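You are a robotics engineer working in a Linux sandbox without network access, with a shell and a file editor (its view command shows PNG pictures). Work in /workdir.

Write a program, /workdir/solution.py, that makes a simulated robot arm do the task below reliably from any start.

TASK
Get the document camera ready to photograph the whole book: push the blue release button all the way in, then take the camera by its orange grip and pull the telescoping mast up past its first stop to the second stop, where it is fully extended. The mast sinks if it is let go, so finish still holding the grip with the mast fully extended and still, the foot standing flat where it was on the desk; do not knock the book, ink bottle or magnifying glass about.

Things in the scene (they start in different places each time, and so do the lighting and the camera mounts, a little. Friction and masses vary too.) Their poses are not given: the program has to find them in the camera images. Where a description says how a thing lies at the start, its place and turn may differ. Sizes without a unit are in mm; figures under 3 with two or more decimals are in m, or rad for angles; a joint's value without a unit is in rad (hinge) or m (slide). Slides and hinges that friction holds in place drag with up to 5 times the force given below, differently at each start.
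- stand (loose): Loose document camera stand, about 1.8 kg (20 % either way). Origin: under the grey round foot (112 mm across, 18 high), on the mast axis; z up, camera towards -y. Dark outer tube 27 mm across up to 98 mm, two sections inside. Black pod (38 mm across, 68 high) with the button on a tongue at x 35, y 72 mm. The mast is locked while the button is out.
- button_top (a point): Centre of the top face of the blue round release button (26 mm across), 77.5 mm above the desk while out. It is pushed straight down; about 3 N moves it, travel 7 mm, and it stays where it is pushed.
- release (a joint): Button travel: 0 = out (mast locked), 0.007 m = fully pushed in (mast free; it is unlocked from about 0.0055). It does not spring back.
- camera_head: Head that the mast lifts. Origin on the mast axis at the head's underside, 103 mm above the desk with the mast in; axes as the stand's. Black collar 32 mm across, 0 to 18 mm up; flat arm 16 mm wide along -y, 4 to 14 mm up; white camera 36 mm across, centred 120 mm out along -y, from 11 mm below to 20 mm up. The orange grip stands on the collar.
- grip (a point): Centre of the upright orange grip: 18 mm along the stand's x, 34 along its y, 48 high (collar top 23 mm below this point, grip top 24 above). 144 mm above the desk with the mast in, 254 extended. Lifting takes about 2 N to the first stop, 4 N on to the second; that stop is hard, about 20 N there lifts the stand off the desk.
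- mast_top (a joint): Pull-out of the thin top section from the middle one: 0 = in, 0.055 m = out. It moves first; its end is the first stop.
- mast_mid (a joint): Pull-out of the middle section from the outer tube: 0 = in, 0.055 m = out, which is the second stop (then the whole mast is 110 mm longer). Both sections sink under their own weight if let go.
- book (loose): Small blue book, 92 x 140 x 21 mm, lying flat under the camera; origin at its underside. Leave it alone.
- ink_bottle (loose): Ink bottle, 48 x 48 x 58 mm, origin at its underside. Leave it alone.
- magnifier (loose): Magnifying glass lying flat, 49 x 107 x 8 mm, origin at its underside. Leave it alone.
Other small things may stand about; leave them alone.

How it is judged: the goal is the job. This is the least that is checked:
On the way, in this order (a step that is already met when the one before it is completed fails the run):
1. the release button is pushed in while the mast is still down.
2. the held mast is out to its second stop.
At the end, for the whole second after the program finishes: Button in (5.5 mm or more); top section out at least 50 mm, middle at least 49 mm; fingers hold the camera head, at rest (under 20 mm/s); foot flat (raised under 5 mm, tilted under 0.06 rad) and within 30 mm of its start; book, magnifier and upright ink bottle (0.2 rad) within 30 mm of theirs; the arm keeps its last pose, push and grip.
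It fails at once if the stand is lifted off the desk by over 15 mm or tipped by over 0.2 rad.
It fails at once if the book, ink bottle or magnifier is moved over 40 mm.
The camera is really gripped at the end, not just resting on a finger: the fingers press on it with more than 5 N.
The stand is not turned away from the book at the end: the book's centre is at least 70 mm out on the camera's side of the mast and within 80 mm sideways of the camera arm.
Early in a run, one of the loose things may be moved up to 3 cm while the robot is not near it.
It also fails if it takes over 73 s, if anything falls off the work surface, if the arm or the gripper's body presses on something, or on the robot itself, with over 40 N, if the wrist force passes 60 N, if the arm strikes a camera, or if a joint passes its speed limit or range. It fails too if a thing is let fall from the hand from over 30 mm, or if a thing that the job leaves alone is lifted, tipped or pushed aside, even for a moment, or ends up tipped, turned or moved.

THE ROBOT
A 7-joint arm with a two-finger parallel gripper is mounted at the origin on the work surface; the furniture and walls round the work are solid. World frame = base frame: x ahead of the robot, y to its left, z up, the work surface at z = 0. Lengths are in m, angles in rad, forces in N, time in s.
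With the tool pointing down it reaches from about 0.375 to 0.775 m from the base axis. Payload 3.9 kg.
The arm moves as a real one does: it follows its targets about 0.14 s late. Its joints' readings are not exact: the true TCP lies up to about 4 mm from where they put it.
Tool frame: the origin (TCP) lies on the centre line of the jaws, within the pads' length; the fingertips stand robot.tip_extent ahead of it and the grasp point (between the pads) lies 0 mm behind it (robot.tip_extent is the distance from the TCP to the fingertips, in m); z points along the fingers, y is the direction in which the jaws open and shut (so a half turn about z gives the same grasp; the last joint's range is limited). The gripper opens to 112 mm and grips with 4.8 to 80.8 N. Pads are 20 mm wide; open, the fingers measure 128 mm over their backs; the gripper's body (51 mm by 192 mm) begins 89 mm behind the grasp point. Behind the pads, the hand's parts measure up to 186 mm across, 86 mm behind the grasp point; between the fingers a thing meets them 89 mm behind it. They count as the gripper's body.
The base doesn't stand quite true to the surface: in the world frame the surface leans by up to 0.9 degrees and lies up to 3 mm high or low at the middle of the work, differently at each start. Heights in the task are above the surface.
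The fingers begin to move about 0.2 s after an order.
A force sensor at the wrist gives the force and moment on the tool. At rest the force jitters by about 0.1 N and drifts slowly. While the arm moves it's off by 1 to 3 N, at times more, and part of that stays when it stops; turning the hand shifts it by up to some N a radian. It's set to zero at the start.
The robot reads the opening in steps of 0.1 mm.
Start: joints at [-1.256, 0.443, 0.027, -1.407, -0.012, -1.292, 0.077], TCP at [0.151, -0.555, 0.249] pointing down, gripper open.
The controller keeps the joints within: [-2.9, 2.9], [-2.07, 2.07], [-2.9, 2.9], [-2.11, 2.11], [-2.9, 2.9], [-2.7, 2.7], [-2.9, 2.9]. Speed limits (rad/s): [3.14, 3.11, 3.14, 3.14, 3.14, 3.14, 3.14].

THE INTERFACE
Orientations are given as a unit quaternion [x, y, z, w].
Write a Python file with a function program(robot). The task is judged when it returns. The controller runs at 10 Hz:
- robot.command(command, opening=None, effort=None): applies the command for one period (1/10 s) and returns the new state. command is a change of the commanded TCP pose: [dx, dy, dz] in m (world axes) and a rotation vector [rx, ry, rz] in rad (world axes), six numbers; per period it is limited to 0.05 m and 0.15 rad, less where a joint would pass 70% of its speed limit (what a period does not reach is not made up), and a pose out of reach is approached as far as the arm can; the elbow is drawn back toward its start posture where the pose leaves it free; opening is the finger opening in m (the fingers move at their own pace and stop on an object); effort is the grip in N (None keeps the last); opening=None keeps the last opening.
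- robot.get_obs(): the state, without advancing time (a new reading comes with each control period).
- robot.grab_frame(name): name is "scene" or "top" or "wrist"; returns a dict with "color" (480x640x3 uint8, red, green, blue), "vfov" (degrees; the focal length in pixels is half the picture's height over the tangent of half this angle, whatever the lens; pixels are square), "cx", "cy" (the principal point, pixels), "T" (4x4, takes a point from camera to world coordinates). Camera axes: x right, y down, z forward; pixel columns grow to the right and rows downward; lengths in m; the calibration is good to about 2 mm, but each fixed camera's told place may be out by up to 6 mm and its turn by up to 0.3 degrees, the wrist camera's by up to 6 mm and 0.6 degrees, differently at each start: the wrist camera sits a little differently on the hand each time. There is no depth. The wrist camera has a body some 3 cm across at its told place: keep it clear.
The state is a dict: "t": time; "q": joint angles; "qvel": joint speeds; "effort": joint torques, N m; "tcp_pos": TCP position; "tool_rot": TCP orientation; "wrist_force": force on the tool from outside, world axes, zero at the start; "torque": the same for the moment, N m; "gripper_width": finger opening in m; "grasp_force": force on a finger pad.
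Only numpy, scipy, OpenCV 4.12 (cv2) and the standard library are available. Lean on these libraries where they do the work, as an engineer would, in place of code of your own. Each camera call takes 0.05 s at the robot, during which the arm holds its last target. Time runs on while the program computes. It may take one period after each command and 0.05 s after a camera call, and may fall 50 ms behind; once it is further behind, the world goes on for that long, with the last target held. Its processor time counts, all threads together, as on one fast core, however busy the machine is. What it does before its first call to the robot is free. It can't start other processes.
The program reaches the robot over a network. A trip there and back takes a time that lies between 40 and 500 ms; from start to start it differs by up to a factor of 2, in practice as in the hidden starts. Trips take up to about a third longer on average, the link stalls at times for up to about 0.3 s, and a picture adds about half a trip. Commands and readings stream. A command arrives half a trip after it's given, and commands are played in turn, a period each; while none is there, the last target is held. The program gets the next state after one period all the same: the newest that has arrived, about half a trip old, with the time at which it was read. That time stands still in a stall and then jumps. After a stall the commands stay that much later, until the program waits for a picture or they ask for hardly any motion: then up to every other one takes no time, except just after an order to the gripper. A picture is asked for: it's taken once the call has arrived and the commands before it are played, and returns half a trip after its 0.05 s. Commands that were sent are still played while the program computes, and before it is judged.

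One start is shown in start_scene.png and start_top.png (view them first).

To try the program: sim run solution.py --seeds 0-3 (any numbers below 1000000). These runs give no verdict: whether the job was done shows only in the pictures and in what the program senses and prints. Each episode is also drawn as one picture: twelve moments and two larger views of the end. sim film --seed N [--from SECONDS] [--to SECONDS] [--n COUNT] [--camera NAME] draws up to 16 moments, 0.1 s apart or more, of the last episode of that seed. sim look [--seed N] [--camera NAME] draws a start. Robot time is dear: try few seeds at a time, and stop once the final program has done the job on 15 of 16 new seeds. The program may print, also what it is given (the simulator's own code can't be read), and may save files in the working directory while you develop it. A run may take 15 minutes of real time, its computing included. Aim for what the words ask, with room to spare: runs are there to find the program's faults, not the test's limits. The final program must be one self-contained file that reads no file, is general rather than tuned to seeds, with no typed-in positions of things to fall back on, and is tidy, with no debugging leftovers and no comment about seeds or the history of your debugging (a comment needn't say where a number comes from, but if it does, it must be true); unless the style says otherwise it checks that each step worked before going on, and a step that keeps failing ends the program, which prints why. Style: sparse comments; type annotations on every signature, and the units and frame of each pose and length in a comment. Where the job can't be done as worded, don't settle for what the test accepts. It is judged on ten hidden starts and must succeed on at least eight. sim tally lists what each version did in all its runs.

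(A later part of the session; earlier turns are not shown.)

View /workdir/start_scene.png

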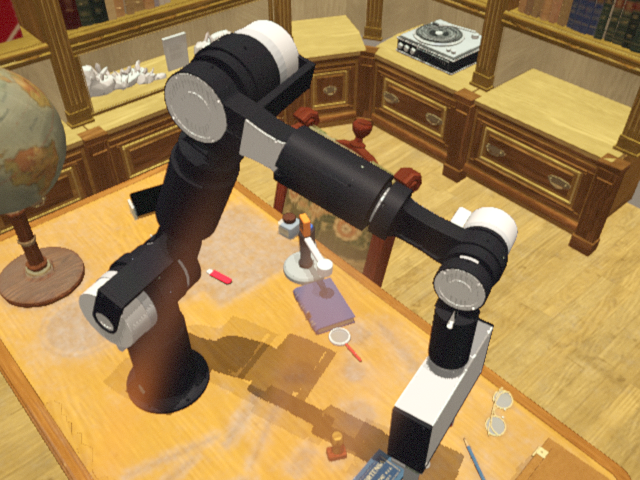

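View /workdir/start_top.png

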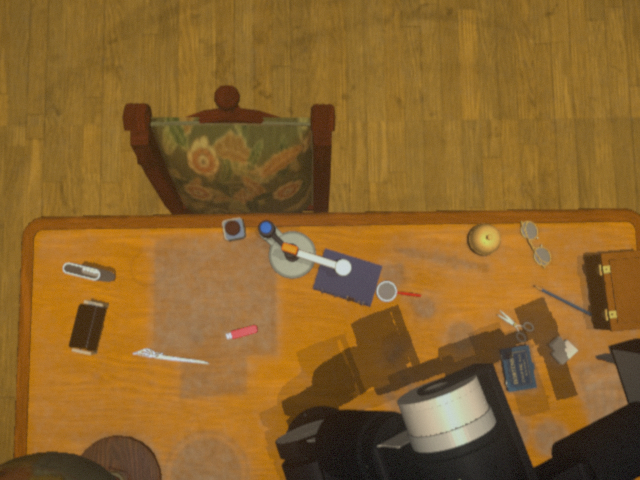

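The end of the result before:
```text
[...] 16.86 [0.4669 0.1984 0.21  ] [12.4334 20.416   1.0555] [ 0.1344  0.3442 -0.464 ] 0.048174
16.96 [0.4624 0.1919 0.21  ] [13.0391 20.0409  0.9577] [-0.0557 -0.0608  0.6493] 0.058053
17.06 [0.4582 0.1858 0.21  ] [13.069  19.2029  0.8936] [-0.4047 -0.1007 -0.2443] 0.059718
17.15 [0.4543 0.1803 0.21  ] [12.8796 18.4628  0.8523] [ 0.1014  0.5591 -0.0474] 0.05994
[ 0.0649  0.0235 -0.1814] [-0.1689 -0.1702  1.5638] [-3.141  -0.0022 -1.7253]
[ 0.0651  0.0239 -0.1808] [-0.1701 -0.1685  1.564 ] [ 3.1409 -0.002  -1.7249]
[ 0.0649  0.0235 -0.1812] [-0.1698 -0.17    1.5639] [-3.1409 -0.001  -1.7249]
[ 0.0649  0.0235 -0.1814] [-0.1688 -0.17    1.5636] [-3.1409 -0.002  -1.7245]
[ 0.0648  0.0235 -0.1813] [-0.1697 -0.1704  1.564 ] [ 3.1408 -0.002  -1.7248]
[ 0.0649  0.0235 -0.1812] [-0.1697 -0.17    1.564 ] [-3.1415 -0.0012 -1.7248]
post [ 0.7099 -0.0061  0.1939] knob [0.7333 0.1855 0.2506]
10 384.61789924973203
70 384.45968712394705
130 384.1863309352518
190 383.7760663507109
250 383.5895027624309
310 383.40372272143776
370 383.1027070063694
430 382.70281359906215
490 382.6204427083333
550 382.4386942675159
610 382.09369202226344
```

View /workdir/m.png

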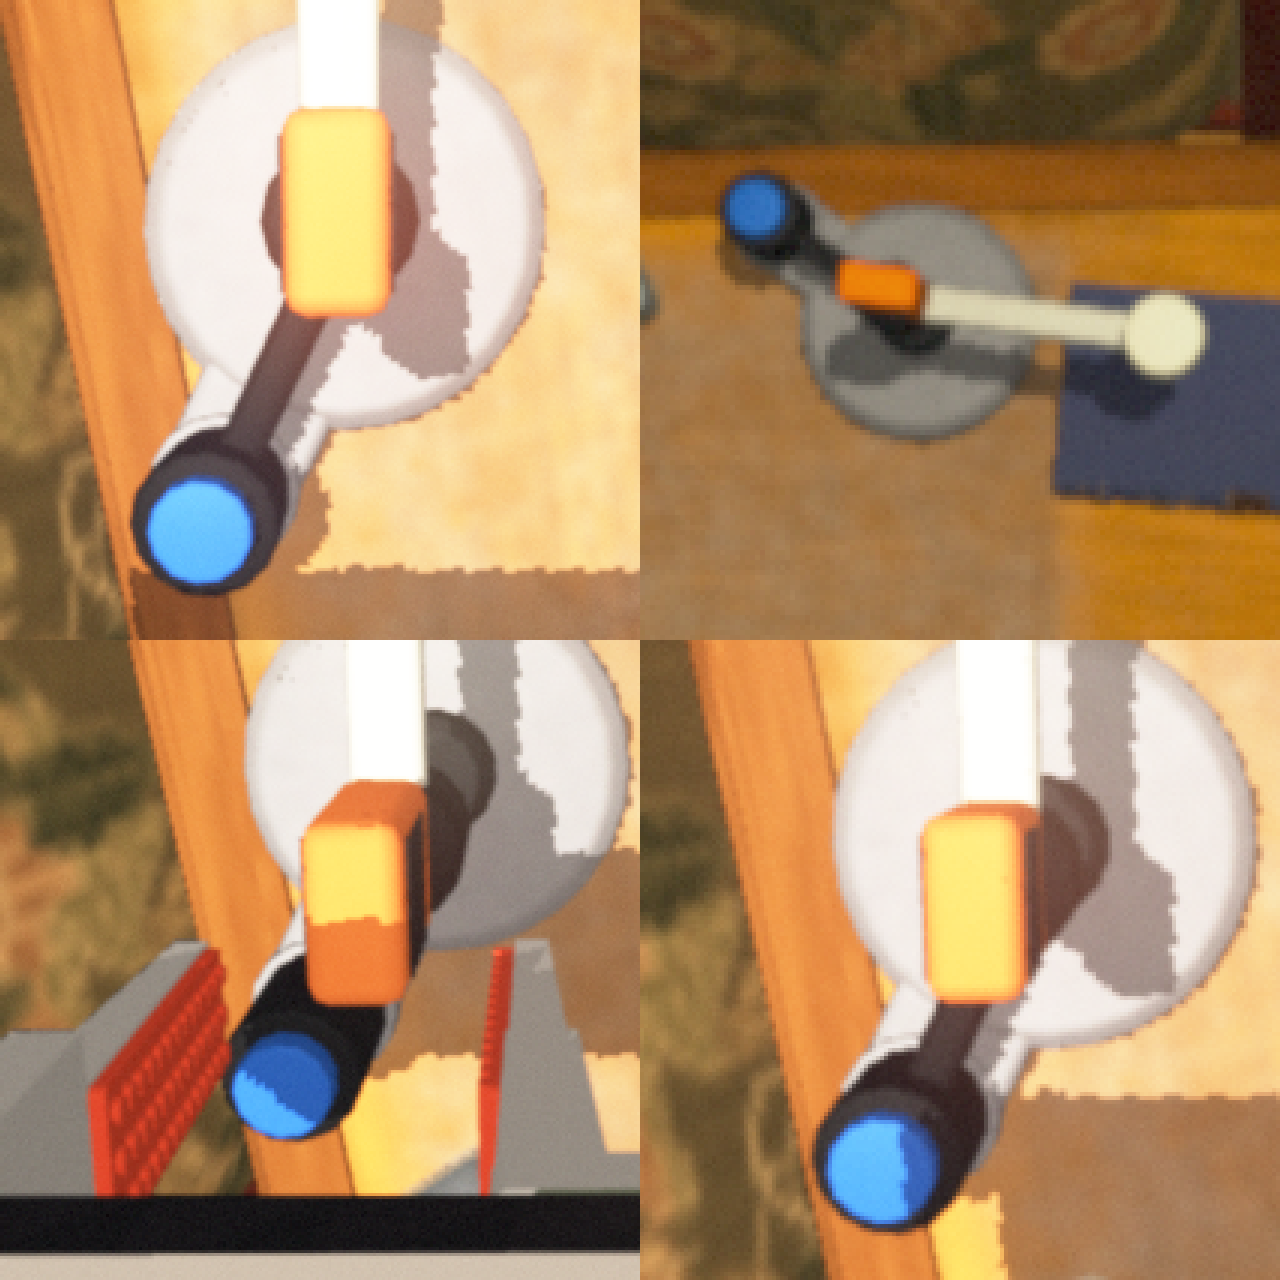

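```bash
cd /workdir; cat > solution.py <<'E'
"""Push the document camera's release button, then pull its mast out and hold it there.

Units: m, rad, N, s. Poses are in the world (base) frame unless a comment says otherwise.
Stand frame: origin under the foot on the mast axis, z up, camera towards -y.
"""
from dataclasses import dataclass
from typing import Any, Callable

import cv2
import numpy as np
from scipy.spatial.transform import Rotation

PERIOD = 0.1  # s
UP = np.array([0.0, 0.0, 1.0])

# Stand geometry with the button out and the mast in: m, stand frame.
BUTTON_TOP = np.array([0.035, 0.072, 0.0775])
BUTTON_RADIUS = 0.013
BUTTON_TRAVEL = 0.007
POD_HEIGHT = 0.068
GRIP_CENTRE = np.array([0.0, 0.0, 0.144])
GRIP_TOP = np.array([0.0, 0.0, 0.168])
GRIP_WIDTH, GRIP_LENGTH = 0.018, 0.034
CAMERA_TOP = np.array([0.0, -0.120, 0.123])
ARM_HEIGHT = 0.117
FOOT_HEIGHT = 0.018
MAST_TRAVEL = 0.110

HOVER_HEIGHT = 0.21  # m, world z of the TCP with the fingertips clear of the grip
TRANSIT_HEIGHT = 0.29  # m, world z of the TCP
HEIGHT_DOUBT = 0.010  # m, desk height and lean plus joint reading error
OPEN_WIDTH = 0.05  # m


class StepFailed(Exception):
    """A step did not work; the message says why."""


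@dataclass
class Stand:
    origin: np.ndarray  # m, world frame
    yaw: float  # rad, about world z

    def direction(self, local: np.ndarray) -> np.ndarray:
        """Turn stand-frame vectors into the world frame."""
        return Rotation.from_euler("z", self.yaw).apply(local)

    def point(self, local: np.ndarray) -> np.ndarray:
        """Take stand-frame points (m) to the world frame."""
        return self.origin + self.direction(local)


class View:
    """A picture and its pinhole geometry."""

    def __init__(self, frame: dict[str, Any]) -> None:
        self.image = np.asarray(frame["color"], np.float32)
        self.focal = self.image.shape[0] / 2 / np.tan(np.radians(frame["vfov"]) / 2)  # px
        self.centre = np.array([frame["cx"], frame["cy"]])  # px
        self.rotation = np.asarray(frame["T"])[:3, :3]  # camera to world
        self.position = np.asarray(frame["T"])[:3, 3]  # m, world frame

    def project(self, points: np.ndarray) -> np.ndarray:
        """Pixels of world points (m)."""
        local = (points - self.position) @ self.rotation
        return self.centre + self.focal * local[..., :2] / local[..., 2:]

    def on_plane(self, pixels: np.ndarray, height: float) -> np.ndarray:
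        """World points (m) seen at the pixels on the plane z = height (m)."""
        flat = (pixels - self.centre) / self.focal
        rays = np.concatenate([flat, np.ones_like(flat[..., :1])], axis=-1) @ self.rotation.T
        return self.position + rays * (height - self.position[2]) / rays[..., 2:]

    def blobs(self, mask: np.ndarray, height: float) -> list[tuple[np.ndarray, float]]:
        """World centre (m) and area (m^2) of each blob's convex hull on the plane z = height (m)."""
        contours, _ = cv2.findContours(mask.astype(np.uint8), cv2.RETR_EXTERNAL, cv2.CHAIN_APPROX_SIMPLE)
        found = []
        for contour in contours:
            hull = self.on_plane(cv2.convexHull(contour)[:, 0].astype(float), height)
            m = cv2.moments(hull[:, :2].astype(np.float32) * 1000)
            if m["m00"] > 1:
                centre = np.array([m["m10"], m["m01"]]) / m["m00"] / 1000
                found.append((np.append(centre, height), m["m00"] / 1e6))
        return found


def wrap(angle: float) -> float:
    return (angle + np.pi) % (2 * np.pi) - np.pi


def azimuth(vector: np.ndarray) -> float:
    return float(np.arctan2(vector[1], vector[0]))


def stand_template() -> tuple[np.ndarray, np.ndarray]:
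    """Points on the stand as seen from above (m, stand frame) and their rough colours (RGB, 0 to 1)."""
    angles = np.linspace(0, 2 * np.pi, 16, endpoint=False)
    ring = np.c_[np.cos(angles), np.sin(angles), np.zeros(16)]
    strip = np.array([[x, y, 0.0] for x in (-1, 1) for y in np.linspace(-1, 1, 12)])
    parts = [
        (BUTTON_TOP + 0.008 * ring, (0.1, 0.4, 0.9)),
        (np.append(BUTTON_TOP[:2], POD_HEIGHT) + 0.017 * ring, (0.1, 0.1, 0.1)),
        (GRIP_TOP + strip * [0.005, 0.013, 0], (1.0, 0.6, 0.1)),
        ([0, -0.065, ARM_HEIGHT] + strip * [0.004, 0.035, 0], (1.0, 1.0, 1.0)),
        (CAMERA_TOP + 0.012 * ring, (1.0, 1.0, 1.0)),
        (FOOT_HEIGHT * UP + 0.046 * ring, (0.6, 0.6, 0.6)),
    ]
    points = np.vstack([part for part, _ in parts])
    return points, np.vstack([np.tile(colour, (len(part), 1)) for part, colour in parts])


def find_stand(view: View) -> Stand:
    """Turn the template about each button-sized blue blob and keep the best colour correlation."""
    red, _, blue = np.moveaxis(cv2.GaussianBlur(view.image, (3, 3), 0), -1, 0)
    mask = blue - red > np.maximum(0.35 * blue, 30)
    points, colours = stand_template()
    yaws = np.radians(np.arange(-180.0, 180.0))
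    turned = np.einsum("yij,pj->ypi", Rotation.from_euler("z", yaws[:, None]).as_matrix(), points - BUTTON_TOP)
    best_score, best = 0.6, None
    for centre, area in view.blobs(mask, BUTTON_TOP[2]):
        if not 0.4 < area / (np.pi * BUTTON_RADIUS**2) < 2.0:
            continue
        pixels = view.project(centre + turned).astype(np.float32)
        inside = ((pixels >= 0) & (pixels <= np.array(mask.shape[::-1]) - 1)).all(axis=-1, keepdims=True)
        count = np.maximum(inside.sum(axis=1, keepdims=True), 1)
        seen, wanted = (inside * (c - (c * inside).sum(axis=1, keepdims=True) / count)
                        for c in (cv2.remap(view.image, pixels, None, cv2.INTER_LINEAR), colours))
        spread = np.linalg.norm(seen, axis=(1, 2)) * np.linalg.norm(wanted, axis=(1, 2))
        scores = (seen * wanted).sum(axis=(1, 2)) / (spread + 1e-9) * (count.ravel() > 0.6 * len(points))
        if scores.max() > best_score:
            best_score, best = scores.max(), Stand(centre, float(yaws[scores.argmax()]))
    if best is None:
        raise StepFailed("the stand is not in the picture")
    return Stand(best.point(-BUTTON_TOP), best.yaw)


def find_part(view: View, contrast: np.ndarray, guess: np.ndarray, area: float, name: str) -> np.ndarray:
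    """World centre (m) of a top face of the given area (m^2) near guess (m) that is high in contrast."""
    radius = 0.026 * view.focal / np.linalg.norm(guess - view.position)  # px
    window = np.zeros(contrast.shape, np.uint8)
    cv2.circle(window, tuple(int(c) for c in view.project(guess)), int(radius), 1, cv2.FILLED)
    if not window.any():
        raise StepFailed(f"the {name} is out of view")
    low, high = np.percentile(contrast[window > 0], [40, 95])
    for share in (0.5, 0.6, 0.4, 0.7):
        for centre, size in view.blobs((contrast > low + share * (high - low)) & (window > 0), guess[2]):
            if 0.75 < size / area < 1.3 and np.linalg.norm(centre - guess) < 0.008:
                return centre
    raise StepFailed(f"the {name} could not be outlined")


def refine_stand(view: View, rough: Stand) -> Stand:
    """Stand pose from the outlines of the grip and the button, seen from straight above the mast."""
    orangeness = cv2.GaussianBlur(view.image[..., 0] - view.image[..., 2], (3, 3), 0)
    grip = find_part(view, orangeness, rough.point(GRIP_TOP), GRIP_WIDTH * GRIP_LENGTH, "grip")
    button = find_part(view, np.maximum(-orangeness, 0), rough.point(BUTTON_TOP - 0.003 * UP),
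                       np.pi * BUTTON_RADIUS**2, "button")
    return Stand(grip - GRIP_TOP, wrap(azimuth(button - grip) - azimuth(BUTTON_TOP)))


class Arm:
    """Moves the downward-pointing tool and keeps track of its commanded pose."""

    def __init__(self, robot: Any) -> None:
        self.robot = robot
        self.state = robot.get_obs()
        self.target = np.array(self.state["tcp_pos"])  # m, commanded TCP, world frame
        tool = Rotation.from_quat(self.state["tool_rot"])
        self.yaw = azimuth(tool.apply([1, 0, 0]))  # rad, commanded azimuth of tool x, not wrapped
        level = Rotation.from_euler("xz", [np.pi, self.yaw]) * tool.inv()
        self.state = robot.command(np.r_[0, 0, 0, level.as_rotvec()])
        self.tare = np.zeros(3)  # N, world axes

    @property
    def position(self) -> np.ndarray:
        """Measured TCP (m, world frame)."""
        return np.array(self.state["tcp_pos"])

    @property
    def force(self) -> np.ndarray:
        """Outside force on the tool since the last zeroing (N, world axes)."""
        return np.array(self.state["wrist_force"]) - self.tare

    def step(self, target: np.ndarray, yaw: float) -> None:
        self.state = self.robot.command(np.r_[target - self.target, 0, 0, yaw - self.yaw])
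        self.target, self.yaw = target, yaw

    def hold(self, seconds: float) -> None:
        for _ in range(round(seconds / PERIOD)):
            self.step(self.target, self.yaw)

    def fingers(self, opening: float, effort: float) -> None:
        """Order an opening (m) and a grip force (N)."""
        self.state = self.robot.command(np.zeros(6), opening=opening, effort=effort)

    def move(self, goal: np.ndarray, yaw: float | None = None, speed: float = 0.15,
             stop: Callable[[], bool] | None = None, eased: bool = True) -> bool:
        """Go straight to goal (m, world frame) at a mean speed (m/s); True if stop() ended it early."""
        start, start_yaw = self.target, self.yaw
        turn = 0.0 if yaw is None else yaw - start_yaw
        seconds = max(np.linalg.norm(goal - start) / speed, abs(turn) / 0.9, PERIOD)
        for s in np.linspace(0, 1, int(np.ceil(seconds / PERIOD)) + 1)[1:]:
            s = s * s * (3 - 2 * s) if eased else s
            self.step(start + s * (goal - start), start_yaw + s * turn)
            if stop is not None and stop():
                return True
        return False

    def swing(self, goal: np.ndarray, yaw: float) -> None:
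        """Go round the base to goal (m, world frame), arching up to the transit height."""
        start, end = (np.array([np.hypot(*p[:2]), azimuth(p), p[2], a])
                      for p, a in ((self.target, self.yaw), (goal, yaw)))
        arch = max(TRANSIT_HEIGHT - (start[2] + end[2]) / 2, 0.0)
        seconds = max(abs(end[1] - start[1]) / 0.5, abs(end[3] - start[3]) / 0.9, 2.0)
        for s in np.linspace(0, 1, int(np.ceil(seconds / PERIOD)) + 1)[1:]:
            s = s * s * (3 - 2 * s)
            radius, angle, height, heading = start + s * (end - start)
            height += arch * np.sin(np.pi * s)
            self.step(np.array([radius * np.cos(angle), radius * np.sin(angle), height]), heading)

    def settle(self, seconds: float = 0.4, camera: str = "wrist") -> View:
        """Come to rest. A picture waits for all sent commands, so the state is current afterwards."""
        self.hold(seconds)
        view = View(self.robot.grab_frame(camera))
        self.state = self.robot.get_obs()
        return view

    def arrive(self) -> View:
        """Settle in free air, check that the target was reached and zero the force."""
        view = self.settle(0.5)
        if np.linalg.norm(self.position - self.target) > 0.004:
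            raise StepFailed(f"the arm did not reach {self.target.round(3)}")
        self.tare = np.array(self.state["wrist_force"])
        return view


def program(robot: Any) -> None:
    arm = Arm(robot)
    wrist = View(robot.grab_frame("wrist"))
    lens = Rotation.from_euler("z", -arm.yaw).apply(wrist.position - arm.position) * [1, 1, 0]
    stand = find_stand(View(robot.grab_frame("top")))
    print(stand)
    def over(stand, yaw):
        return stand.point(HOVER_HEIGHT*UP) - Rotation.from_euler("z", yaw).apply(lens)
    y1 = stand.yaw + np.pi/2
    arm.fingers(0.0, 30)
    arm.swing(over(stand, y1), y1)
    ss = []
    for y in (y1, y1-np.pi):
        for _ in range(3):
            arm.move(over(stand, y), y)
            v = arm.arrive()
            stand = find_stand(v)
            print(arm.state['t'], stand, v.position, arm.state['q'])
            if np.linalg.norm((stand.origin - v.position)[:2]) < 0.008: break
        ss.append(refine_stand(v, stand)); print(ss[-1])
    stand = Stand((ss[0].origin+ss[1].origin)/2, (ss[0].yaw+ss[1].yaw)/2)
    b = stand.point(BUTTON_TOP) + robot.tip_extent*UP
    arm.move(np.r_[b[:2], HOVER_HEIGHT], stand.yaw-np.pi/2, speed=.05)
    arm.move(b+0.011*UP, speed=.08); arm.arrive()
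    arm.move(b-0.02*UP, speed=.002, eased=False, stop=lambda: arm.force[2]>20)
    arm.settle(1.0)
    arm.move(np.r_[b[:2], HOVER_HEIGHT], speed=.08)
    arm.fingers(OPEN_WIDTH, 10)
    arm.move(stand.point(HOVER_HEIGHT*UP), speed=.08)
    arm.move(stand.point(GRIP_CENTRE-0.003*UP), speed=.05); arm.arrive()
    arm.fingers(0.0, 5); arm.hold(1.5); arm.settle()
    arm.fingers(0.0, 30); arm.hold(.5); arm.settle()
    z=arm.target
    if arm.move(z+0.104*UP, speed=.03, stop=lambda: arm.force[2]<-12): return
    arm.settle()
    arm.move(z+0.116*UP, speed=.001, eased=False, stop=lambda: arm.force[2]<-11)
    arm.settle(1.0)
E
cat > mk.py <<'E'
import sys
src=open('solution.py').read()
extra=sys.argv[1] if len(sys.argv)>1 else ''
open('dbg.py','w').write(src+'\n'+extra+'''
_program=program
class _Rec:
    def __init__(s,r):
        s.r=r; s.tip_extent=r.tip_extent; s.log=[]; s.fr=[]; s.P=np.array(r.get_obs()['tcp_pos'])
    def get_obs(s): return s.r.get_obs()
    def command(s,c,**k):
        o=s.r.command(c,**k); s.P=s.P+c[:3]; s.log.append((s.P,o,'c')); return o
    def grab_frame(s,n):
        f=s.r.grab_frame(n); o=s.r.get_obs(); s.fr.append((n,f,o)); s.log.append((s.P,o,'F')); return f
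def program(robot):
    import pickle,time
    np.set_printoptions(precision=4,suppress=True,linewidth=200)
    r=_Rec(robot)
    try: _program(r)
    finally:
        name='d/r_%d.pkl'%round(r.fr[0][1]['cx']*1000)
        o=r.log[-1][1]
        print(name,'t',round(o['t'],1),'F',o['wrist_force'],'grasp',o['grasp_force'],o['gripper_width'])
        pickle.dump((r.log,r.fr),open(name,'wb'))
''')
E
cat > t.py <<'E'
import pickle,numpy as np,time
from solution import *
log,fr=pickle.load(open('d/p1.pkl','rb'))
for i in (0,1,2,4,5):
    t=time.time();v=View(fr[i][1]); s=find_stand(v); print(i,s,time.time()-t)
    if i in (4,5): print(refine_stand(v,s))
E
python3 t.py
```

```text
0 Stand(origin=array([4.48860659e-01, 1.70405977e-01, 1.38777878e-17]), yaw=-0.13962634015954636) 0.10460615158081055
1 Stand(origin=array([4.55921123e-01, 1.65390015e-01, 1.38777878e-17]), yaw=-0.13962634015954636) 0.05221438407897949
2 Stand(origin=array([4.54304720e-01, 1.64461304e-01, 1.38777878e-17]), yaw=-0.13962634015954636) 0.05816841125488281
4 Stand(origin=array([0.45539989, 0.16596742, 0.        ]), yaw=-0.15707963267948966) 0.04964566230773926
Stand(origin=array([0.4581047 , 0.16677344, 0.        ]), yaw=-0.13574997525417576)
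5 Stand(origin=array([0.45433232, 0.16327367, 0.        ]), yaw=-0.15707963267948966) 0.04463386535644531
Stand(origin=array([0.45729572, 0.16680396, 0.        ]), yaw=-0.15487597264582753)
```

```bash
cd /workdir; python3 mk.py; sim run dbg.py --seeds 1; cat > pl.py <<'E'
import pickle,sys,numpy as np
np.set_printoptions(precision=2,suppress=True,linewidth=200,floatmode='fixed')
log,fr=pickle.load(open(sys.argv[1],'rb'))
a,b=float(sys.argv[2]),float(sys.argv[3]); st=int(sys.argv[4]) if len(sys.argv)>4 else 1
for i,(P,o,k) in enumerate(log):
    if a<=o['t']<=b and (i%st==0 or k=='F'): print(k,'%.2f'%o['t'],P*1000,o['tcp_pos']*1000,o['wrist_force'],'%.1f %.1f'%(o['gripper_width']*1000,o['grasp_force']),o['torque'])
E
python3 pl.py d/r_321082.pkl 14 60 2
```

```text
seed 1: ran (50.06 s)
  peaks (forces smoothed over 0.04 s; joint_speed as a share of its limit): {'wrist_N': 23.2, 'joint_speed': 0.44}
  printed:
    Stand(origin=array([0.4489, 0.1704, 0.    ]), yaw=-0.13962634015954636)
    4.8833 Stand(origin=array([0.4439, 0.1604, 0.    ]), yaw=-0.15707963267948966) [0.4484 0.1694 0.3918] [ 0.0612  0.1389  0.3236 -1.9346 -0.049  -1.0753 -1.0258]
    5.7917 Stand(origin=array([0.4447, 0.1596, 0.    ]), yaw=-0.13962634015954636) [0.4429 0.1594 0.3907] [ 0.1221  0.1356  0.2315 -1.9383 -0.0345 -1.0723 -1.0631]
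    Stand(origin=array([ 0.4469,  0.1618, -0.    ]), yaw=-0.13018016731966497)
    10.1083 Stand(origin=array([0.4547, 0.1657, 0.    ]), yaw=-0.15707963267948966) [0.4462 0.1612 0.391 ] [ 0.6336  0.4203 -0.1759 -1.5766  0.0767 -1.155   2.1517]
    11.0333 Stand(origin=array([0.4561, 0.165 , 0.    ]), yaw=-0.13962634015954636) [0.4547 0.1657 0.3924] [ 0.6052  0.4298 -0.1376 -1.5508  0.0612 -1.1659  2.1661]
    Stand(origin=array([ 0.4577,  0.1666, -0.    ]), yaw=-0.13693955641195732)
    d/r_321082.pkl t 48.7 F [ -0.4917  -0.097  -20.6768] grasp 29.818283021450043 0.017871
seed 1 drawn, picture: /workdir/pics/film_3_1.png
1 run
c 14.15 [496.61 230.91  98.30] [496.37 230.40  98.39] [-0.10  0.06  0.14] 0.4 0.0 [-0.01  0.01 -0.00]
c 14.35 [496.61 230.91  97.90] [496.34 230.36  97.97] [-0.34 -0.02 -0.13] 0.4 0.0 [-0.02  0.01  0.00]
c 14.56 [496.61 230.91  97.50] [496.64 230.55  98.59] [-0.38  0.22 -0.04] 0.4 0.0 [ 0.00 -0.01 -0.01]
c 14.75 [496.61 230.91  97.10] [496.66 230.57  98.35] [-0.22  0.01 -0.03] 0.4 0.0 [ 0.00  0.01 -0.01]
c 14.95 [496.61 230.91  96.70] [496.66 230.58  97.97] [-0.42  0.15  0.01] 0.4 0.0 [-0.01 -0.00 -0.00]
c 15.16 [496.61 230.91  96.30] [496.68 230.58  97.59] [-0.42 -0.06  0.12] 0.4 0.0 [-0.01 -0.00 -0.00]
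c 15.36 [496.61 230.91  95.90] [496.69 230.59  97.24] [-0.28 -0.11 -0.07] 0.4 0.0 [-0.01 -0.00  0.01]
c 15.56 [496.61 230.91  95.50] [496.71 230.60  96.91] [-0.31 -0.22 -0.06] 0.4 0.0 [-0.00  0.00  0.00]
c 15.76 [496.61 230.91  95.10] [496.73 230.62  96.60] [-0.43  0.01 -0.18] 0.4 0.0 [-0.01 -0.00 -0.01]
c 15.95 [496.61 230.91  94.70] [496.76 230.63  96.31] [-0.59 -0.13 -0.12] 0.4 0.0 [-0.01  0.01 -0.01]
c 16.15 [496.61 230.91  94.30] [496.80 230.65  96.03] [-0.50 -0.19 -0.06] 0.4 0.0 [-0.01 -0.00 -0.01]
c 16.35 [496.61 230.91  93.90] [496.84 230.68  95.76] [-0.63 -0.22 -0.00] 0.4 0.0 [-0.01  0.00 -0.01]
c 16.55 [496.61 230.91  93.50] [496.88 230.70  95.50] [-0.71 -0.04  0.03] 0.4 0.0 [-0.01  0.00 -0.01]
c 16.75 [496.61 230.91  93.10] [496.92 230.72  95.26] [-0.76 -0.05  0.33] 0.4 0.0 [-0.01  0.01 -0.01]
c 16.96 [496.61 230.91  92.70] [496.97 230.75  95.01] [-0.56 -0.16  0.16] 0.4 0.0 [-0.01  0.01 -0.01]
c 17.15 [496.61 230.91  92.30] [497.02 230.78  94.80] [-0.49  0.01  0.13] 0.4 0.0 [-0.02  0.01 -0.01]
c 17.35 [496.61 230.91  91.90] [496.82 230.67  93.73] [-0.23 -0.16 -0.41] 0.4 0.0 [ 0.00 -0.00  0.00]
c 17.56 [496.61 230.91  91.50] [496.67 230.58  92.78] [-0.33 -0.01 -0.03] 0.4 0.0 [-0.01 -0.00 -0.01]
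c 17.75 [496.61 230.91  91.10] [496.66 230.57  92.36] [-0.19  0.10  0.11] 0.4 0.0 [-0.00 -0.00 -0.02]
c 17.96 [496.61 230.91  90.70] [496.66 230.57  91.94] [-0.32  0.26 -0.09] 0.4 0.0 [-0.01 -0.00 -0.00]
c 18.15 [496.61 230.91  90.30] [496.66 230.57  91.55] [-0.25  0.04  0.09] 0.4 0.0 [-0.01  0.01 -0.01]
c 18.35 [496.61 230.91  89.90] [496.66 230.57  91.16] [-0.19 -0.14  0.27] 0.4 0.0 [-0.01  0.00 -0.01]
c 18.55 [496.61 230.91  89.50] [496.66 230.57  90.76] [-0.45 -0.08  0.23] 0.4 0.0 [-0.01  0.00 -0.01]
c 18.75 [496.61 230.91  89.10] [496.66 230.57  90.36] [-0.20 -0.28  0.18] 0.4 0.0 [-0.01  0.01 -0.01]
c 18.95 [496.61 230.91  88.70] [496.66 230.57  89.95] [-0.08 -0.34  0.03] 0.4 0.0 [-0.01  0.00 -0.01]
c 19.16 [496.61 230.91  88.30] [496.66 230.57  89.54] [-0.32 -0.47  0.08] 0.4 0.0 [-0.01  0.01  0.00]
c 19.36 [496.61 230.91  87.90] [496.66 230.57  89.14] [-0.05 -0.28 -0.01] 0.4 0.0 [-0.01  0.00  0.01]
c 19.55 [496.61 230.91  87.50] [496.66 230.57  88.76] [-0.08 -0.34 -0.01] 0.4 0.0 [-0.00 -0.01  0.00]
c 19.75 [496.61 230.91  87.10] [496.66 230.57  88.36] [-0.37 -0.46  0.03] 0.4 0.0 [-0.00  0.00  0.01]
c 19.95 [496.61 230.91  86.70] [496.66 230.57  87.96] [-0.31 -0.35  0.02] 0.4 0.0 [-0.01 -0.00 -0.00]
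c 20.16 [496.61 230.91  86.30] [496.66 230.57  87.54] [-0.37 -0.13 -0.03] 0.4 0.0 [-0.00  0.00 -0.01]
c 20.36 [496.61 230.91  85.90] [496.66 230.57  87.14] [-0.56 -0.13 -0.22] 0.4 0.0 [-0.01 -0.00  0.01]
c 20.56 [496.61 230.91  85.50] [496.66 230.57  86.74] [-0.28 -0.38 -0.11] 0.4 0.0 [-0.00 -0.00  0.00]
c 20.76 [496.61 230.91  85.10] [496.66 230.57  86.34] [-0.38 -0.48  0.26] 0.4 0.0 [-0.02  0.00  0.00]
c 20.96 [496.61 230.91  84.70] [496.66 230.57  85.94] [-0.31 -0.31 -0.04] 0.4 0.0 [-0.01  0.01 -0.01]
c 21.15 [496.61 230.91  84.30] [496.66 230.57  85.56] [-0.21 -0.44 -0.12] 0.4 0.0 [-0.02 -0.00  0.00]
c 21.35 [496.61 230.91  83.90] [496.68 230.59  85.18] [-0.37 -0.13  1.03] 0.4 0.5 [-0.00  0.03 -0.00]
c 21.56 [496.61 230.91  83.50] [496.72 230.61  84.95] [-0.59 -0.16  2.65] 0.4 1.2 [-0.01  0.12 -0.00]
c 21.75 [496.61 230.91  83.10] [496.71 230.61  84.45] [-0.60 -0.05  2.64] 0.4 1.2 [0.01 0.11 0.01]
c 21.96 [496.61 230.91  82.70] [496.70 230.61  83.97] [-0.71  0.06  2.51] 0.4 1.2 [ 0.02  0.09 -0.00]
c 22.15 [496.61 230.91  82.30] [496.69 230.60  83.57] [-0.59  0.15  2.56] 0.4 1.2 [0.04 0.09 0.00]
c 22.35 [496.61 230.91  81.90] [496.68 230.60  83.16] [-0.52  0.08  2.73] 0.4 1.2 [ 0.03  0.08 -0.01]
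c 22.56 [496.61 230.91  81.50] [496.68 230.60  82.75] [-0.44  0.12  2.78] 0.4 1.2 [0.04 0.08 0.00]
c 22.75 [496.61 230.91  81.10] [496.67 230.60  82.36] [-0.47  0.35  2.63] 0.4 1.2 [ 0.05  0.08 -0.01]
c 22.95 [496.61 230.91  80.70] [496.66 230.59  81.96] [-0.34  0.62  2.87] 0.4 1.2 [ 0.06  0.09 -0.00]
c 23.16 [496.61 230.91  80.30] [496.65 230.59  81.54] [-0.52  0.47  2.82] 0.4 1.2 [ 0.07  0.09 -0.01]
c 23.35 [496.61 230.91  79.90] [496.65 230.59  81.15] [-0.63  0.48  2.79] 0.4 1.2 [ 0.07  0.08 -0.01]
c 23.55 [496.61 230.91  79.50] [496.65 230.59  80.75] [-0.48  0.67  2.80] 0.4 1.2 [ 0.08  0.10 -0.01]
c 23.76 [496.61 230.91  79.10] [496.65 230.58  80.34] [-0.47  0.60  2.68] 0.4 1.2 [ 0.09  0.10 -0.00]
c 23.95 [496.61 230.91  78.70] [496.64 230.58  79.95] [-0.42  0.75  2.51] 0.4 1.2 [ 0.09  0.11 -0.00]
c 24.15 [496.61 230.91  78.30] [496.64 230.58  79.55] [-0.70  0.51  2.50] 0.4 1.2 [ 0.09  0.12 -0.02]
c 24.35 [496.61 230.91  77.90] [496.63 230.58  79.15] [-0.82  0.39  2.76] 0.4 1.2 [ 0.10  0.12 -0.01]
c 24.56 [496.61 230.91  77.50] [496.63 230.58  78.73] [-0.85  0.64  2.46] 0.4 1.2 [ 0.11  0.14 -0.01]
c 24.75 [496.61 230.91  77.10] [496.68 230.61  78.47] [-1.05  0.82  4.27] 0.4 2.1 [ 0.11  0.24 -0.01]
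c 24.96 [496.61 230.91  76.70] [496.75 230.66  78.34] [-1.68  0.82  7.14] 0.4 3.5 [ 0.12  0.42 -0.01]
c 25.16 [496.61 230.91  76.30] [496.83 230.70  78.23] [-2.34  0.78  9.31] 0.4 4.6 [ 0.12  0.58 -0.02]
c 25.35 [496.61 230.91  75.90] [496.89 230.74  78.13] [-3.02  0.76 11.57] 0.4 5.7 [ 0.12  0.73 -0.02]
c 25.55 [496.61 230.91  75.50] [496.96 230.78  78.03] [-3.63  0.85 13.67] 0.4 6.8 [ 0.14  0.88 -0.00]
c 25.75 [496.61 230.91  75.10] [497.03 230.82  77.92] [-4.16  1.02 16.14] 0.4 8.0 [ 0.15  1.05 -0.01]
c 25.95 [496.61 230.91  74.70] [497.11 230.87  77.78] [-4.52  1.70 19.99] 0.4 9.8 [ 0.26  1.13 -0.01]
c 26.15 [496.61 230.91  74.50] [497.15 230.89  77.72] [-5.02  1.50 20.94] 0.4 10.4 [ 0.25  1.22 -0.01]
c 26.35 [496.61 230.91  74.50] [497.18 230.91  77.67] [-5.27  1.41 22.15] 0.4 11.0 [ 0.26  1.31 -0.01]
c 26.55 [496.61 230.91  74.50] [497.18 230.91  77.66] [-5.40  1.38 22.22] 0.4 11.1 [ 0.25  1.33 -0.02]
c 26.75 [496.61 230.91  74.50] [497.18 230.91  77.66] [-5.41  1.41 22.15] 0.4 11.1 [ 0.25  1.33 -0.01]
c 26.95 [496.61 230.91  74.50] [497.18 230.91  77.66] [-5.36  1.47 22.22] 0.4 11.1 [ 0.25  1.32 -0.02]
F 27.37 [496.61 230.91  74.50] [497.18 230.91  77.66] [-5.40  1.42 22.22] 0.4 11.1 [ 0.26  1.33 -0.01]
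c 27.57 [496.61 230.91  79.69] [497.18 230.91  77.66] [-5.52  1.39 22.18] 0.4 11.1 [ 0.26  1.33 -0.01]
c 27.77 [496.61 230.91  93.47] [497.18 230.91  77.66] [-5.46  1.46 22.24] 0.4 11.1 [ 0.25  1.33 -0.02]
c 27.97 [496.61 230.91 113.22] [494.44 229.23  79.60] [-0.66 -0.07 -0.31] 0.4 0.0 [-0.03  0.05  0.00]
c 28.17 [496.61 230.91 136.28] [494.86 229.48  98.13] [-0.05  0.35 -0.27] 0.4 0.0 [ 0.01 -0.01  0.00]
c 28.38 [496.61 230.91 160.00] [496.41 230.28 124.27] [-0.37 -0.55 -0.16] 0.4 0.0 [-0.01 -0.00 -0.00]
c 28.57 [496.61 230.91 181.73] [496.70 230.59 147.67] [-0.32 -0.41  0.05] 0.4 0.0 [-0.01  0.00 -0.00]
c 28.77 [496.61 230.91 198.83] [496.79 230.56 171.76] [ 0.16 -0.15  0.72] 0.4 0.0 [-0.02 -0.00  0.00]
c 28.97 [496.61 230.91 208.65] [496.78 230.61 190.68] [-0.25 -0.15  0.33] 0.4 0.0 [-0.01 -0.00 -0.01]
c 29.17 [496.61 230.91 210.00] [496.77 230.62 204.63] [-0.30  0.25  0.25] 0.4 0.0 [-0.01  0.00 -0.00]
c 29.37 [492.75 225.10 210.00] [496.72 230.60 210.27] [-0.46  0.11  0.26] 0.4 0.0 [-0.02 -0.00 -0.02]
c 29.57 [483.31 210.87 210.00] [496.83 229.98 211.90] [0.78 0.42 0.46] 10.1 0.0 [ 0.03 -0.06 -0.01]
c 29.77 [471.46 193.03 210.00] [488.54 220.85 211.23] [-0.68  0.60 -0.14] 34.6 0.0 [0.04 0.00 0.00]
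c 29.98 [460.42 176.39 210.00] [477.70 201.71 211.14] [-0.21  0.27 -0.13] 49.6 0.0 [-0.01  0.00 -0.01]
c 30.17 [453.37 165.77 210.00] [466.39 184.65 211.05] [-0.37 -0.01 -0.24] 50.0 0.0 [-0.02  0.01 -0.00]
c 30.37 [452.34 164.22 208.99] [456.90 170.40 210.97] [ 0.20 -0.09  0.26] 50.0 0.0 [-0.03  0.02 -0.01]
c 30.57 [452.34 164.22 201.85] [452.73 164.16 210.70] [-0.05 -0.23  0.02] 50.0 0.0 [-0.02  0.02 -0.01]
c 30.77 [452.34 164.22 189.88] [452.76 164.16 208.31] [-0.72  0.11  0.28] 50.0 0.0 [-0.01 -0.00  0.00]
c 30.97 [452.34 164.22 175.50] [452.87 164.34 200.04] [ 0.14 -0.33 -0.09] 50.0 0.0 [-0.01  0.01 -0.00]
c 31.18 [452.34 164.22 161.12] [452.58 163.69 184.11] [-0.28 -0.02  0.32] 50.0 0.0 [-0.01  0.01  0.00]
c 31.37 [452.34 164.22 149.15] [452.45 163.71 169.53] [-0.13  0.30  0.82] 50.0 0.0 [-0.02  0.01 -0.00]
c 31.57 [452.34 164.22 142.01] [452.37 163.74 155.95] [-0.38  0.10  0.19] 50.0 0.0 [-0.01 -0.01 -0.01]
c 31.77 [452.34 164.22 141.00] [452.32 163.77 146.00] [-0.15 -0.26 -0.23] 50.0 0.0 [-0.00 -0.00  0.00]
c 31.98 [452.34 164.22 141.00] [452.35 163.73 141.81] [-0.26  0.29  0.08] 50.0 0.0 [-0.01  0.00 -0.01]
c 32.17 [452.34 164.22 141.00] [452.51 163.68 141.69] [-0.27  0.11  0.08] 50.0 0.0 [-0.01  0.01 -0.01]
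F 32.49 [452.34 164.22 141.00] [452.53 163.55 141.71] [-0.39  0.22  0.22] 50.0 0.0 [-0.01  0.00 -0.00]
c 32.59 [452.34 164.22 141.00] [452.53 163.55 141.71] [-0.46  0.09  0.13] 50.0 0.0 [-0.01 -0.00  0.00]
c 32.79 [452.34 164.22 141.00] [452.53 163.55 141.71] [-0.48  0.12  0.22] 50.0 0.0 [-0.01  0.01 -0.01]
c 32.99 [452.34 164.22 141.00] [452.53 163.55 141.71] [-0.44  0.19  0.32] 39.4 0.0 [-0.01  0.01 -0.01]
c 33.19 [452.34 164.22 141.00] [452.26 163.66 141.63] [-3.06 -0.29  4.70] 18.2 5.0 [-0.17  0.79 -0.04]
c 33.38 [452.34 164.22 141.00] [452.24 163.53 141.64] [-3.72  1.00  4.13] 18.2 5.0 [ 0.18  0.80 -0.03]
c 33.59 [452.34 164.22 141.00] [452.24 163.53 141.64] [-3.71  1.05  4.07] 18.2 5.0 [ 0.19  0.80 -0.04]
c 33.79 [452.34 164.22 141.00] [452.22 163.53 141.54] [-3.34  0.87  9.38] 18.2 5.0 [ 0.17  0.78 -0.04]
c 33.98 [452.34 164.22 141.00] [452.18 163.55 141.53] [-2.99  0.77  8.73] 18.2 5.0 [ 0.15  0.66 -0.06]
c 34.19 [452.34 164.22 141.00] [452.18 163.54 141.53] [-2.76  0.81  8.76] 18.2 5.0 [ 0.17  0.63 -0.06]
c 34.38 [452.34 164.22 141.00] [452.18 163.54 141.53] [-2.79  0.78  8.93] 18.2 5.0 [ 0.18  0.62 -0.06]
F 34.81 [452.34 164.22 141.00] [452.17 163.53 141.53] [-2.53  1.04  8.95] 18.2 5.0 [ 0.22  0.59 -0.06]
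c 35.01 [452.34 164.22 141.00] [452.13 163.53 141.54] [-3.86  1.09 11.03] 18.0 30.0 [ 0.30  1.08 -0.18]
c 35.20 [452.34 164.22 141.00] [452.13 163.53 141.53] [-3.64  1.22 11.26] 18.0 30.0 [ 0.30  1.06 -0.18]
c 35.40 [452.34 164.22 141.00] [452.13 163.53 141.53] [-3.73  1.24 11.23] 18.0 30.0 [ 0.31  1.06 -0.17]
c 35.61 [452.34 164.22 141.00] [452.13 163.53 141.53] [-3.69  1.25 11.22] 18.0 30.0 [ 0.31  1.06 -0.17]
c 35.81 [452.34 164.22 141.00] [452.13 163.53 141.53] [-3.69  1.25 11.27] 18.0 30.0 [ 0.31  1.06 -0.17]
F 36.12 [452.34 164.22 141.00] [452.13 163.53 141.54] [-3.82  1.30 11.36] 18.0 30.0 [ 0.30  1.06 -0.18]
c 36.22 [452.34 164.22 141.25] [452.13 163.53 141.54] [-3.77  1.27 11.23] 18.0 30.0 [ 0.31  1.06 -0.18]
c 36.42 [452.34 164.22 143.16] [452.13 163.53 141.54] [-3.70  1.29 11.35] 18.0 30.0 [ 0.30  1.06 -0.18]
c 36.62 [452.34 164.22 146.76] [452.13 163.53 141.54] [-3.82  1.29 11.21] 18.0 30.0 [ 0.31  1.06 -0.17]
c 36.83 [452.34 164.22 151.82] [451.87 163.44 141.67] [ 1.09  2.17 -0.40] 17.9 29.9 [ 0.55 -0.11 -0.12]
c 37.02 [452.34 164.22 158.09] [451.75 163.47 145.42] [ 3.11  0.77 -1.80] 17.9 29.8 [ 0.31 -0.71 -0.05]
c 37.23 [452.34 164.22 165.36] [451.80 163.60 153.91] [ 3.35 -1.37 -1.71] 17.9 29.8 [-0.28 -0.64 -0.03]
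c 37.42 [452.34 164.22 173.38] [451.98 163.49 161.52] [ 2.49  0.66 -1.53] 17.9 29.9 [ 0.06 -0.30 -0.04]
c 37.62 [452.34 164.22 181.93] [452.10 163.51 169.48] [ 2.28  0.52 -1.74] 17.9 29.9 [ 0.05 -0.21 -0.04]
c 37.82 [452.34 164.22 190.77] [452.23 163.51 177.87] [ 1.64  0.42 -1.82] 17.9 29.9 [ 0.09 -0.16 -0.06]
c 38.02 [452.34 164.22 199.67] [452.36 163.47 186.64] [ 1.63  0.79 -1.81] 17.9 29.9 [ 0.20 -0.11 -0.05]
c 38.22 [452.34 164.22 208.39] [452.48 163.41 195.58] [ 2.15  1.31 -2.24] 17.9 29.9 [ 0.34 -0.13 -0.03]
c 38.42 [452.34 164.22 216.71] [452.24 163.67 204.02] [ 2.62  0.24 -5.32] 17.9 29.9 [ 0.02 -0.39 -0.03]
c 38.62 [452.34 164.22 224.38] [452.08 164.04 212.75] [ 2.95 -1.19 -5.26] 17.9 29.8 [-0.28 -0.46 -0.01]
c 38.83 [452.34 164.22 231.18] [451.81 164.54 221.15] [ 2.54 -1.79 -5.15] 17.9 29.8 [-0.43 -0.37  0.00]
c 39.02 [452.34 164.22 236.88] [451.89 164.57 228.13] [ 1.51 -1.40 -5.03] 17.9 29.8 [-0.41 -0.28  0.03]
c 39.22 [452.34 164.22 241.24] [452.15 164.31 234.46] [ 1.58 -0.69 -5.07] 17.9 29.9 [-0.21 -0.18  0.03]
c 39.42 [452.34 164.22 244.02] [452.28 164.21 239.58] [ 1.28 -0.29 -5.20] 17.9 29.9 [-0.09 -0.14  0.03]
c 39.62 [452.34 164.22 245.00] [452.34 164.16 243.37] [ 1.86  0.30 -4.92] 17.9 29.9 [ 0.03 -0.13  0.04]
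c 39.82 [452.34 164.22 245.00] [452.37 164.12 245.24] [ 1.38  0.79 -5.22] 17.9 29.9 [ 0.12 -0.12  0.02]
c 40.02 [452.34 164.22 245.00] [452.37 164.07 245.62] [ 1.34  0.80 -5.37] 17.9 29.9 [ 0.18 -0.12  0.01]
F 40.35 [452.34 164.22 245.00] [452.39 164.03 245.66] [ 1.13  1.16 -5.19] 17.9 29.9 [ 0.28 -0.09 -0.00]
c 40.45 [452.34 164.22 245.10] [452.40 164.01 245.67] [ 0.99  1.39 -5.21] 17.9 29.9 [ 0.29 -0.06  0.00]
c 40.64 [452.34 164.22 245.30] [452.40 163.99 245.68] [ 1.20  1.56 -5.19] 17.9 29.9 [ 0.33 -0.06  0.00]
c 40.85 [452.34 164.22 245.50] [452.35 163.86 245.79] [ 1.06  2.07 -5.24] 17.9 29.9 [ 0.45 -0.06 -0.02]
c 41.04 [452.34 164.22 245.69] [452.28 163.89 245.89] [ 1.56  1.87 -5.03] 17.9 29.9 [ 0.42 -0.15 -0.03]
c 41.24 [452.34 164.22 245.89] [452.40 163.93 246.29] [ 1.32  1.68 -5.15] 17.9 29.9 [ 0.41 -0.05 -0.03]
c 41.44 [452.34 164.22 246.09] [452.39 163.92 246.44] [ 1.34  1.75 -4.88] 17.9 29.9 [ 0.40 -0.07 -0.03]
c 41.65 [452.34 164.22 246.29] [452.38 163.92 246.63] [ 1.17  1.80 -4.97] 17.9 29.9 [ 0.39 -0.08 -0.02]
c 41.84 [452.34 164.22 246.49] [452.37 163.93 246.82] [ 1.32  1.58 -4.95] 17.9 29.9 [ 0.38 -0.09 -0.02]
c 42.05 [452.34 164.22 246.69] [452.38 163.88 247.03] [ 1.28  2.23 -4.92] 17.9 29.9 [ 0.47 -0.06 -0.03]
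c 42.24 [452.34 164.22 246.88] [452.38 163.89 247.22] [ 1.10  1.95 -4.95] 17.9 29.9 [ 0.43 -0.05 -0.03]
c 42.44 [452.34 164.22 247.08] [452.38 163.89 247.42] [ 1.14  1.93 -4.87] 17.9 29.9 [ 0.42 -0.06 -0.04]
c 42.64 [452.34 164.22 247.28] [452.38 163.89 247.61] [ 1.25  1.96 -5.04] 17.9 29.9 [ 0.42 -0.08 -0.03]
c 42.85 [452.34 164.22 247.48] [452.37 163.90 247.82] [ 1.12  1.55 -5.14] 17.9 29.9 [ 0.40 -0.09 -0.02]
c 43.04 [452.34 164.22 247.68] [452.40 163.82 248.02] [ 0.93  2.09 -5.10] 17.9 29.9 [ 0.53 -0.02 -0.03]
c 43.25 [452.34 164.22 247.88] [452.38 163.89 248.23] [ 1.01  2.04 -5.17] 17.9 29.9 [ 0.44 -0.07 -0.06]
c 43.44 [452.34 164.22 248.07] [452.37 163.93 248.42] [ 1.20  1.85 -5.24] 17.9 29.9 [ 0.39 -0.11 -0.05]
c 43.65 [452.34 164.22 248.27] [452.38 163.91 248.62] [ 1.57  1.58 -5.21] 17.9 29.9 [ 0.40 -0.10 -0.04]
c 43.85 [452.34 164.22 248.47] [452.40 163.82 248.80] [ 1.48  2.17 -5.28] 17.9 29.9 [ 0.52 -0.04 -0.02]
c 44.05 [452.34 164.22 248.67] [452.39 163.81 249.00] [ 1.13  2.03 -5.09] 17.9 29.9 [ 0.51 -0.04 -0.02]
c 44.24 [452.34 164.22 248.87] [452.39 163.81 249.20] [ 1.20  2.04 -5.09] 17.9 29.9 [ 0.51 -0.05 -0.01]
c 44.44 [452.34 164.22 249.07] [452.38 163.81 249.40] [ 1.31  1.98 -5.18] 17.9 29.9 [ 0.50 -0.05 -0.02]
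c 44.64 [452.34 164.22 249.26] [452.38 163.81 249.60] [ 1.37  2.03 -5.37] 17.9 29.9 [ 0.50 -0.06 -0.00]
c 44.84 [452.34 164.22 249.46] [452.40 163.95 249.80] [ 1.55  1.41 -5.46] 17.9 29.9 [ 0.39 -0.10 -0.06]
c 45.04 [452.34 164.22 249.66] [452.40 163.95 250.01] [ 1.58  1.37 -5.35] 17.9 29.9 [ 0.38 -0.11 -0.07]
c 45.25 [452.34 164.22 249.86] [452.43 163.83 250.22] [ 1.10  1.88 -5.12] 17.9 29.9 [ 0.53 -0.02 -0.05]
c 45.44 [452.34 164.22 250.06] [452.43 163.66 250.39] [ 0.84  2.69 -5.08] 17.9 29.9 [ 0.68  0.07 -0.03]
c 45.65 [452.34 164.22 250.26] [452.43 163.66 250.61] [ 0.80  2.68 -5.22] 17.9 29.9 [ 0.68  0.06 -0.03]
c 45.84 [452.34 164.22 250.45] [452.44 163.66 250.80] [ 0.78  2.36 -5.17] 17.9 29.9 [ 0.67  0.07 -0.03]
c 46.05 [452.34 164.22 250.65] [452.44 163.66 251.01] [ 0.61  2.63 -5.13] 17.9 29.9 [ 0.67  0.07 -0.03]
c 46.24 [452.34 164.22 250.85] [452.43 163.90 251.19] [ 1.12  1.67 -5.20] 17.9 29.9 [ 0.44 -0.06 -0.04]
c 46.45 [452.34 164.22 251.05] [452.39 163.93 251.39] [ 1.23  1.42 -4.93] 17.9 29.9 [ 0.37 -0.12 -0.04]
c 46.65 [452.34 164.22 251.25] [452.40 163.94 251.61] [ 1.44  1.21 -5.15] 17.9 29.9 [ 0.36 -0.13 -0.04]
c 46.84 [452.34 164.22 251.45] [452.34 163.91 251.72] [ 1.62  1.34 -5.65] 17.9 29.9 [ 0.37 -0.13 -0.05]
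c 47.05 [452.34 164.22 251.64] [452.21 163.86 251.77] [ 1.64  1.32 -6.46] 17.9 29.9 [ 0.40 -0.20 -0.04]
c 47.24 [452.34 164.22 251.84] [452.16 163.52 251.87] [ 0.84  1.92 -9.84] 17.9 29.9 [ 0.53 -0.07 -0.04]
c 47.45 [452.34 164.22 251.94] [451.81 163.24 251.84] [  0.22   0.24 -13.54] 17.9 29.9 [ 0.16  0.01 -0.04]
c 47.64 [452.34 164.22 251.94] [451.82 163.24 251.86] [ -0.01   0.10 -14.41] 17.9 29.9 [ 0.14  0.07 -0.04]
c 47.84 [452.34 164.22 251.94] [451.86 163.27 251.89] [ -0.15   0.16 -16.41] 17.9 29.9 [ 0.10  0.15 -0.02]
c 48.05 [452.34 164.22 251.94] [451.89 163.63 251.95] [ -0.63  -0.62 -18.02] 17.9 29.9 [-0.10  0.31  0.00]
c 48.25 [452.34 164.22 251.94] [452.04 163.78 252.07] [ -0.50  -0.19 -20.05] 17.9 29.8 [-0.05  0.20 -0.00]
F 48.67 [452.34 164.22 251.94] [452.11 163.83 252.68] [ -0.49  -0.10 -20.68] 17.9 29.8 [-0.06  0.21  0.00]
```

View /workdir/pics/film_3_1.png

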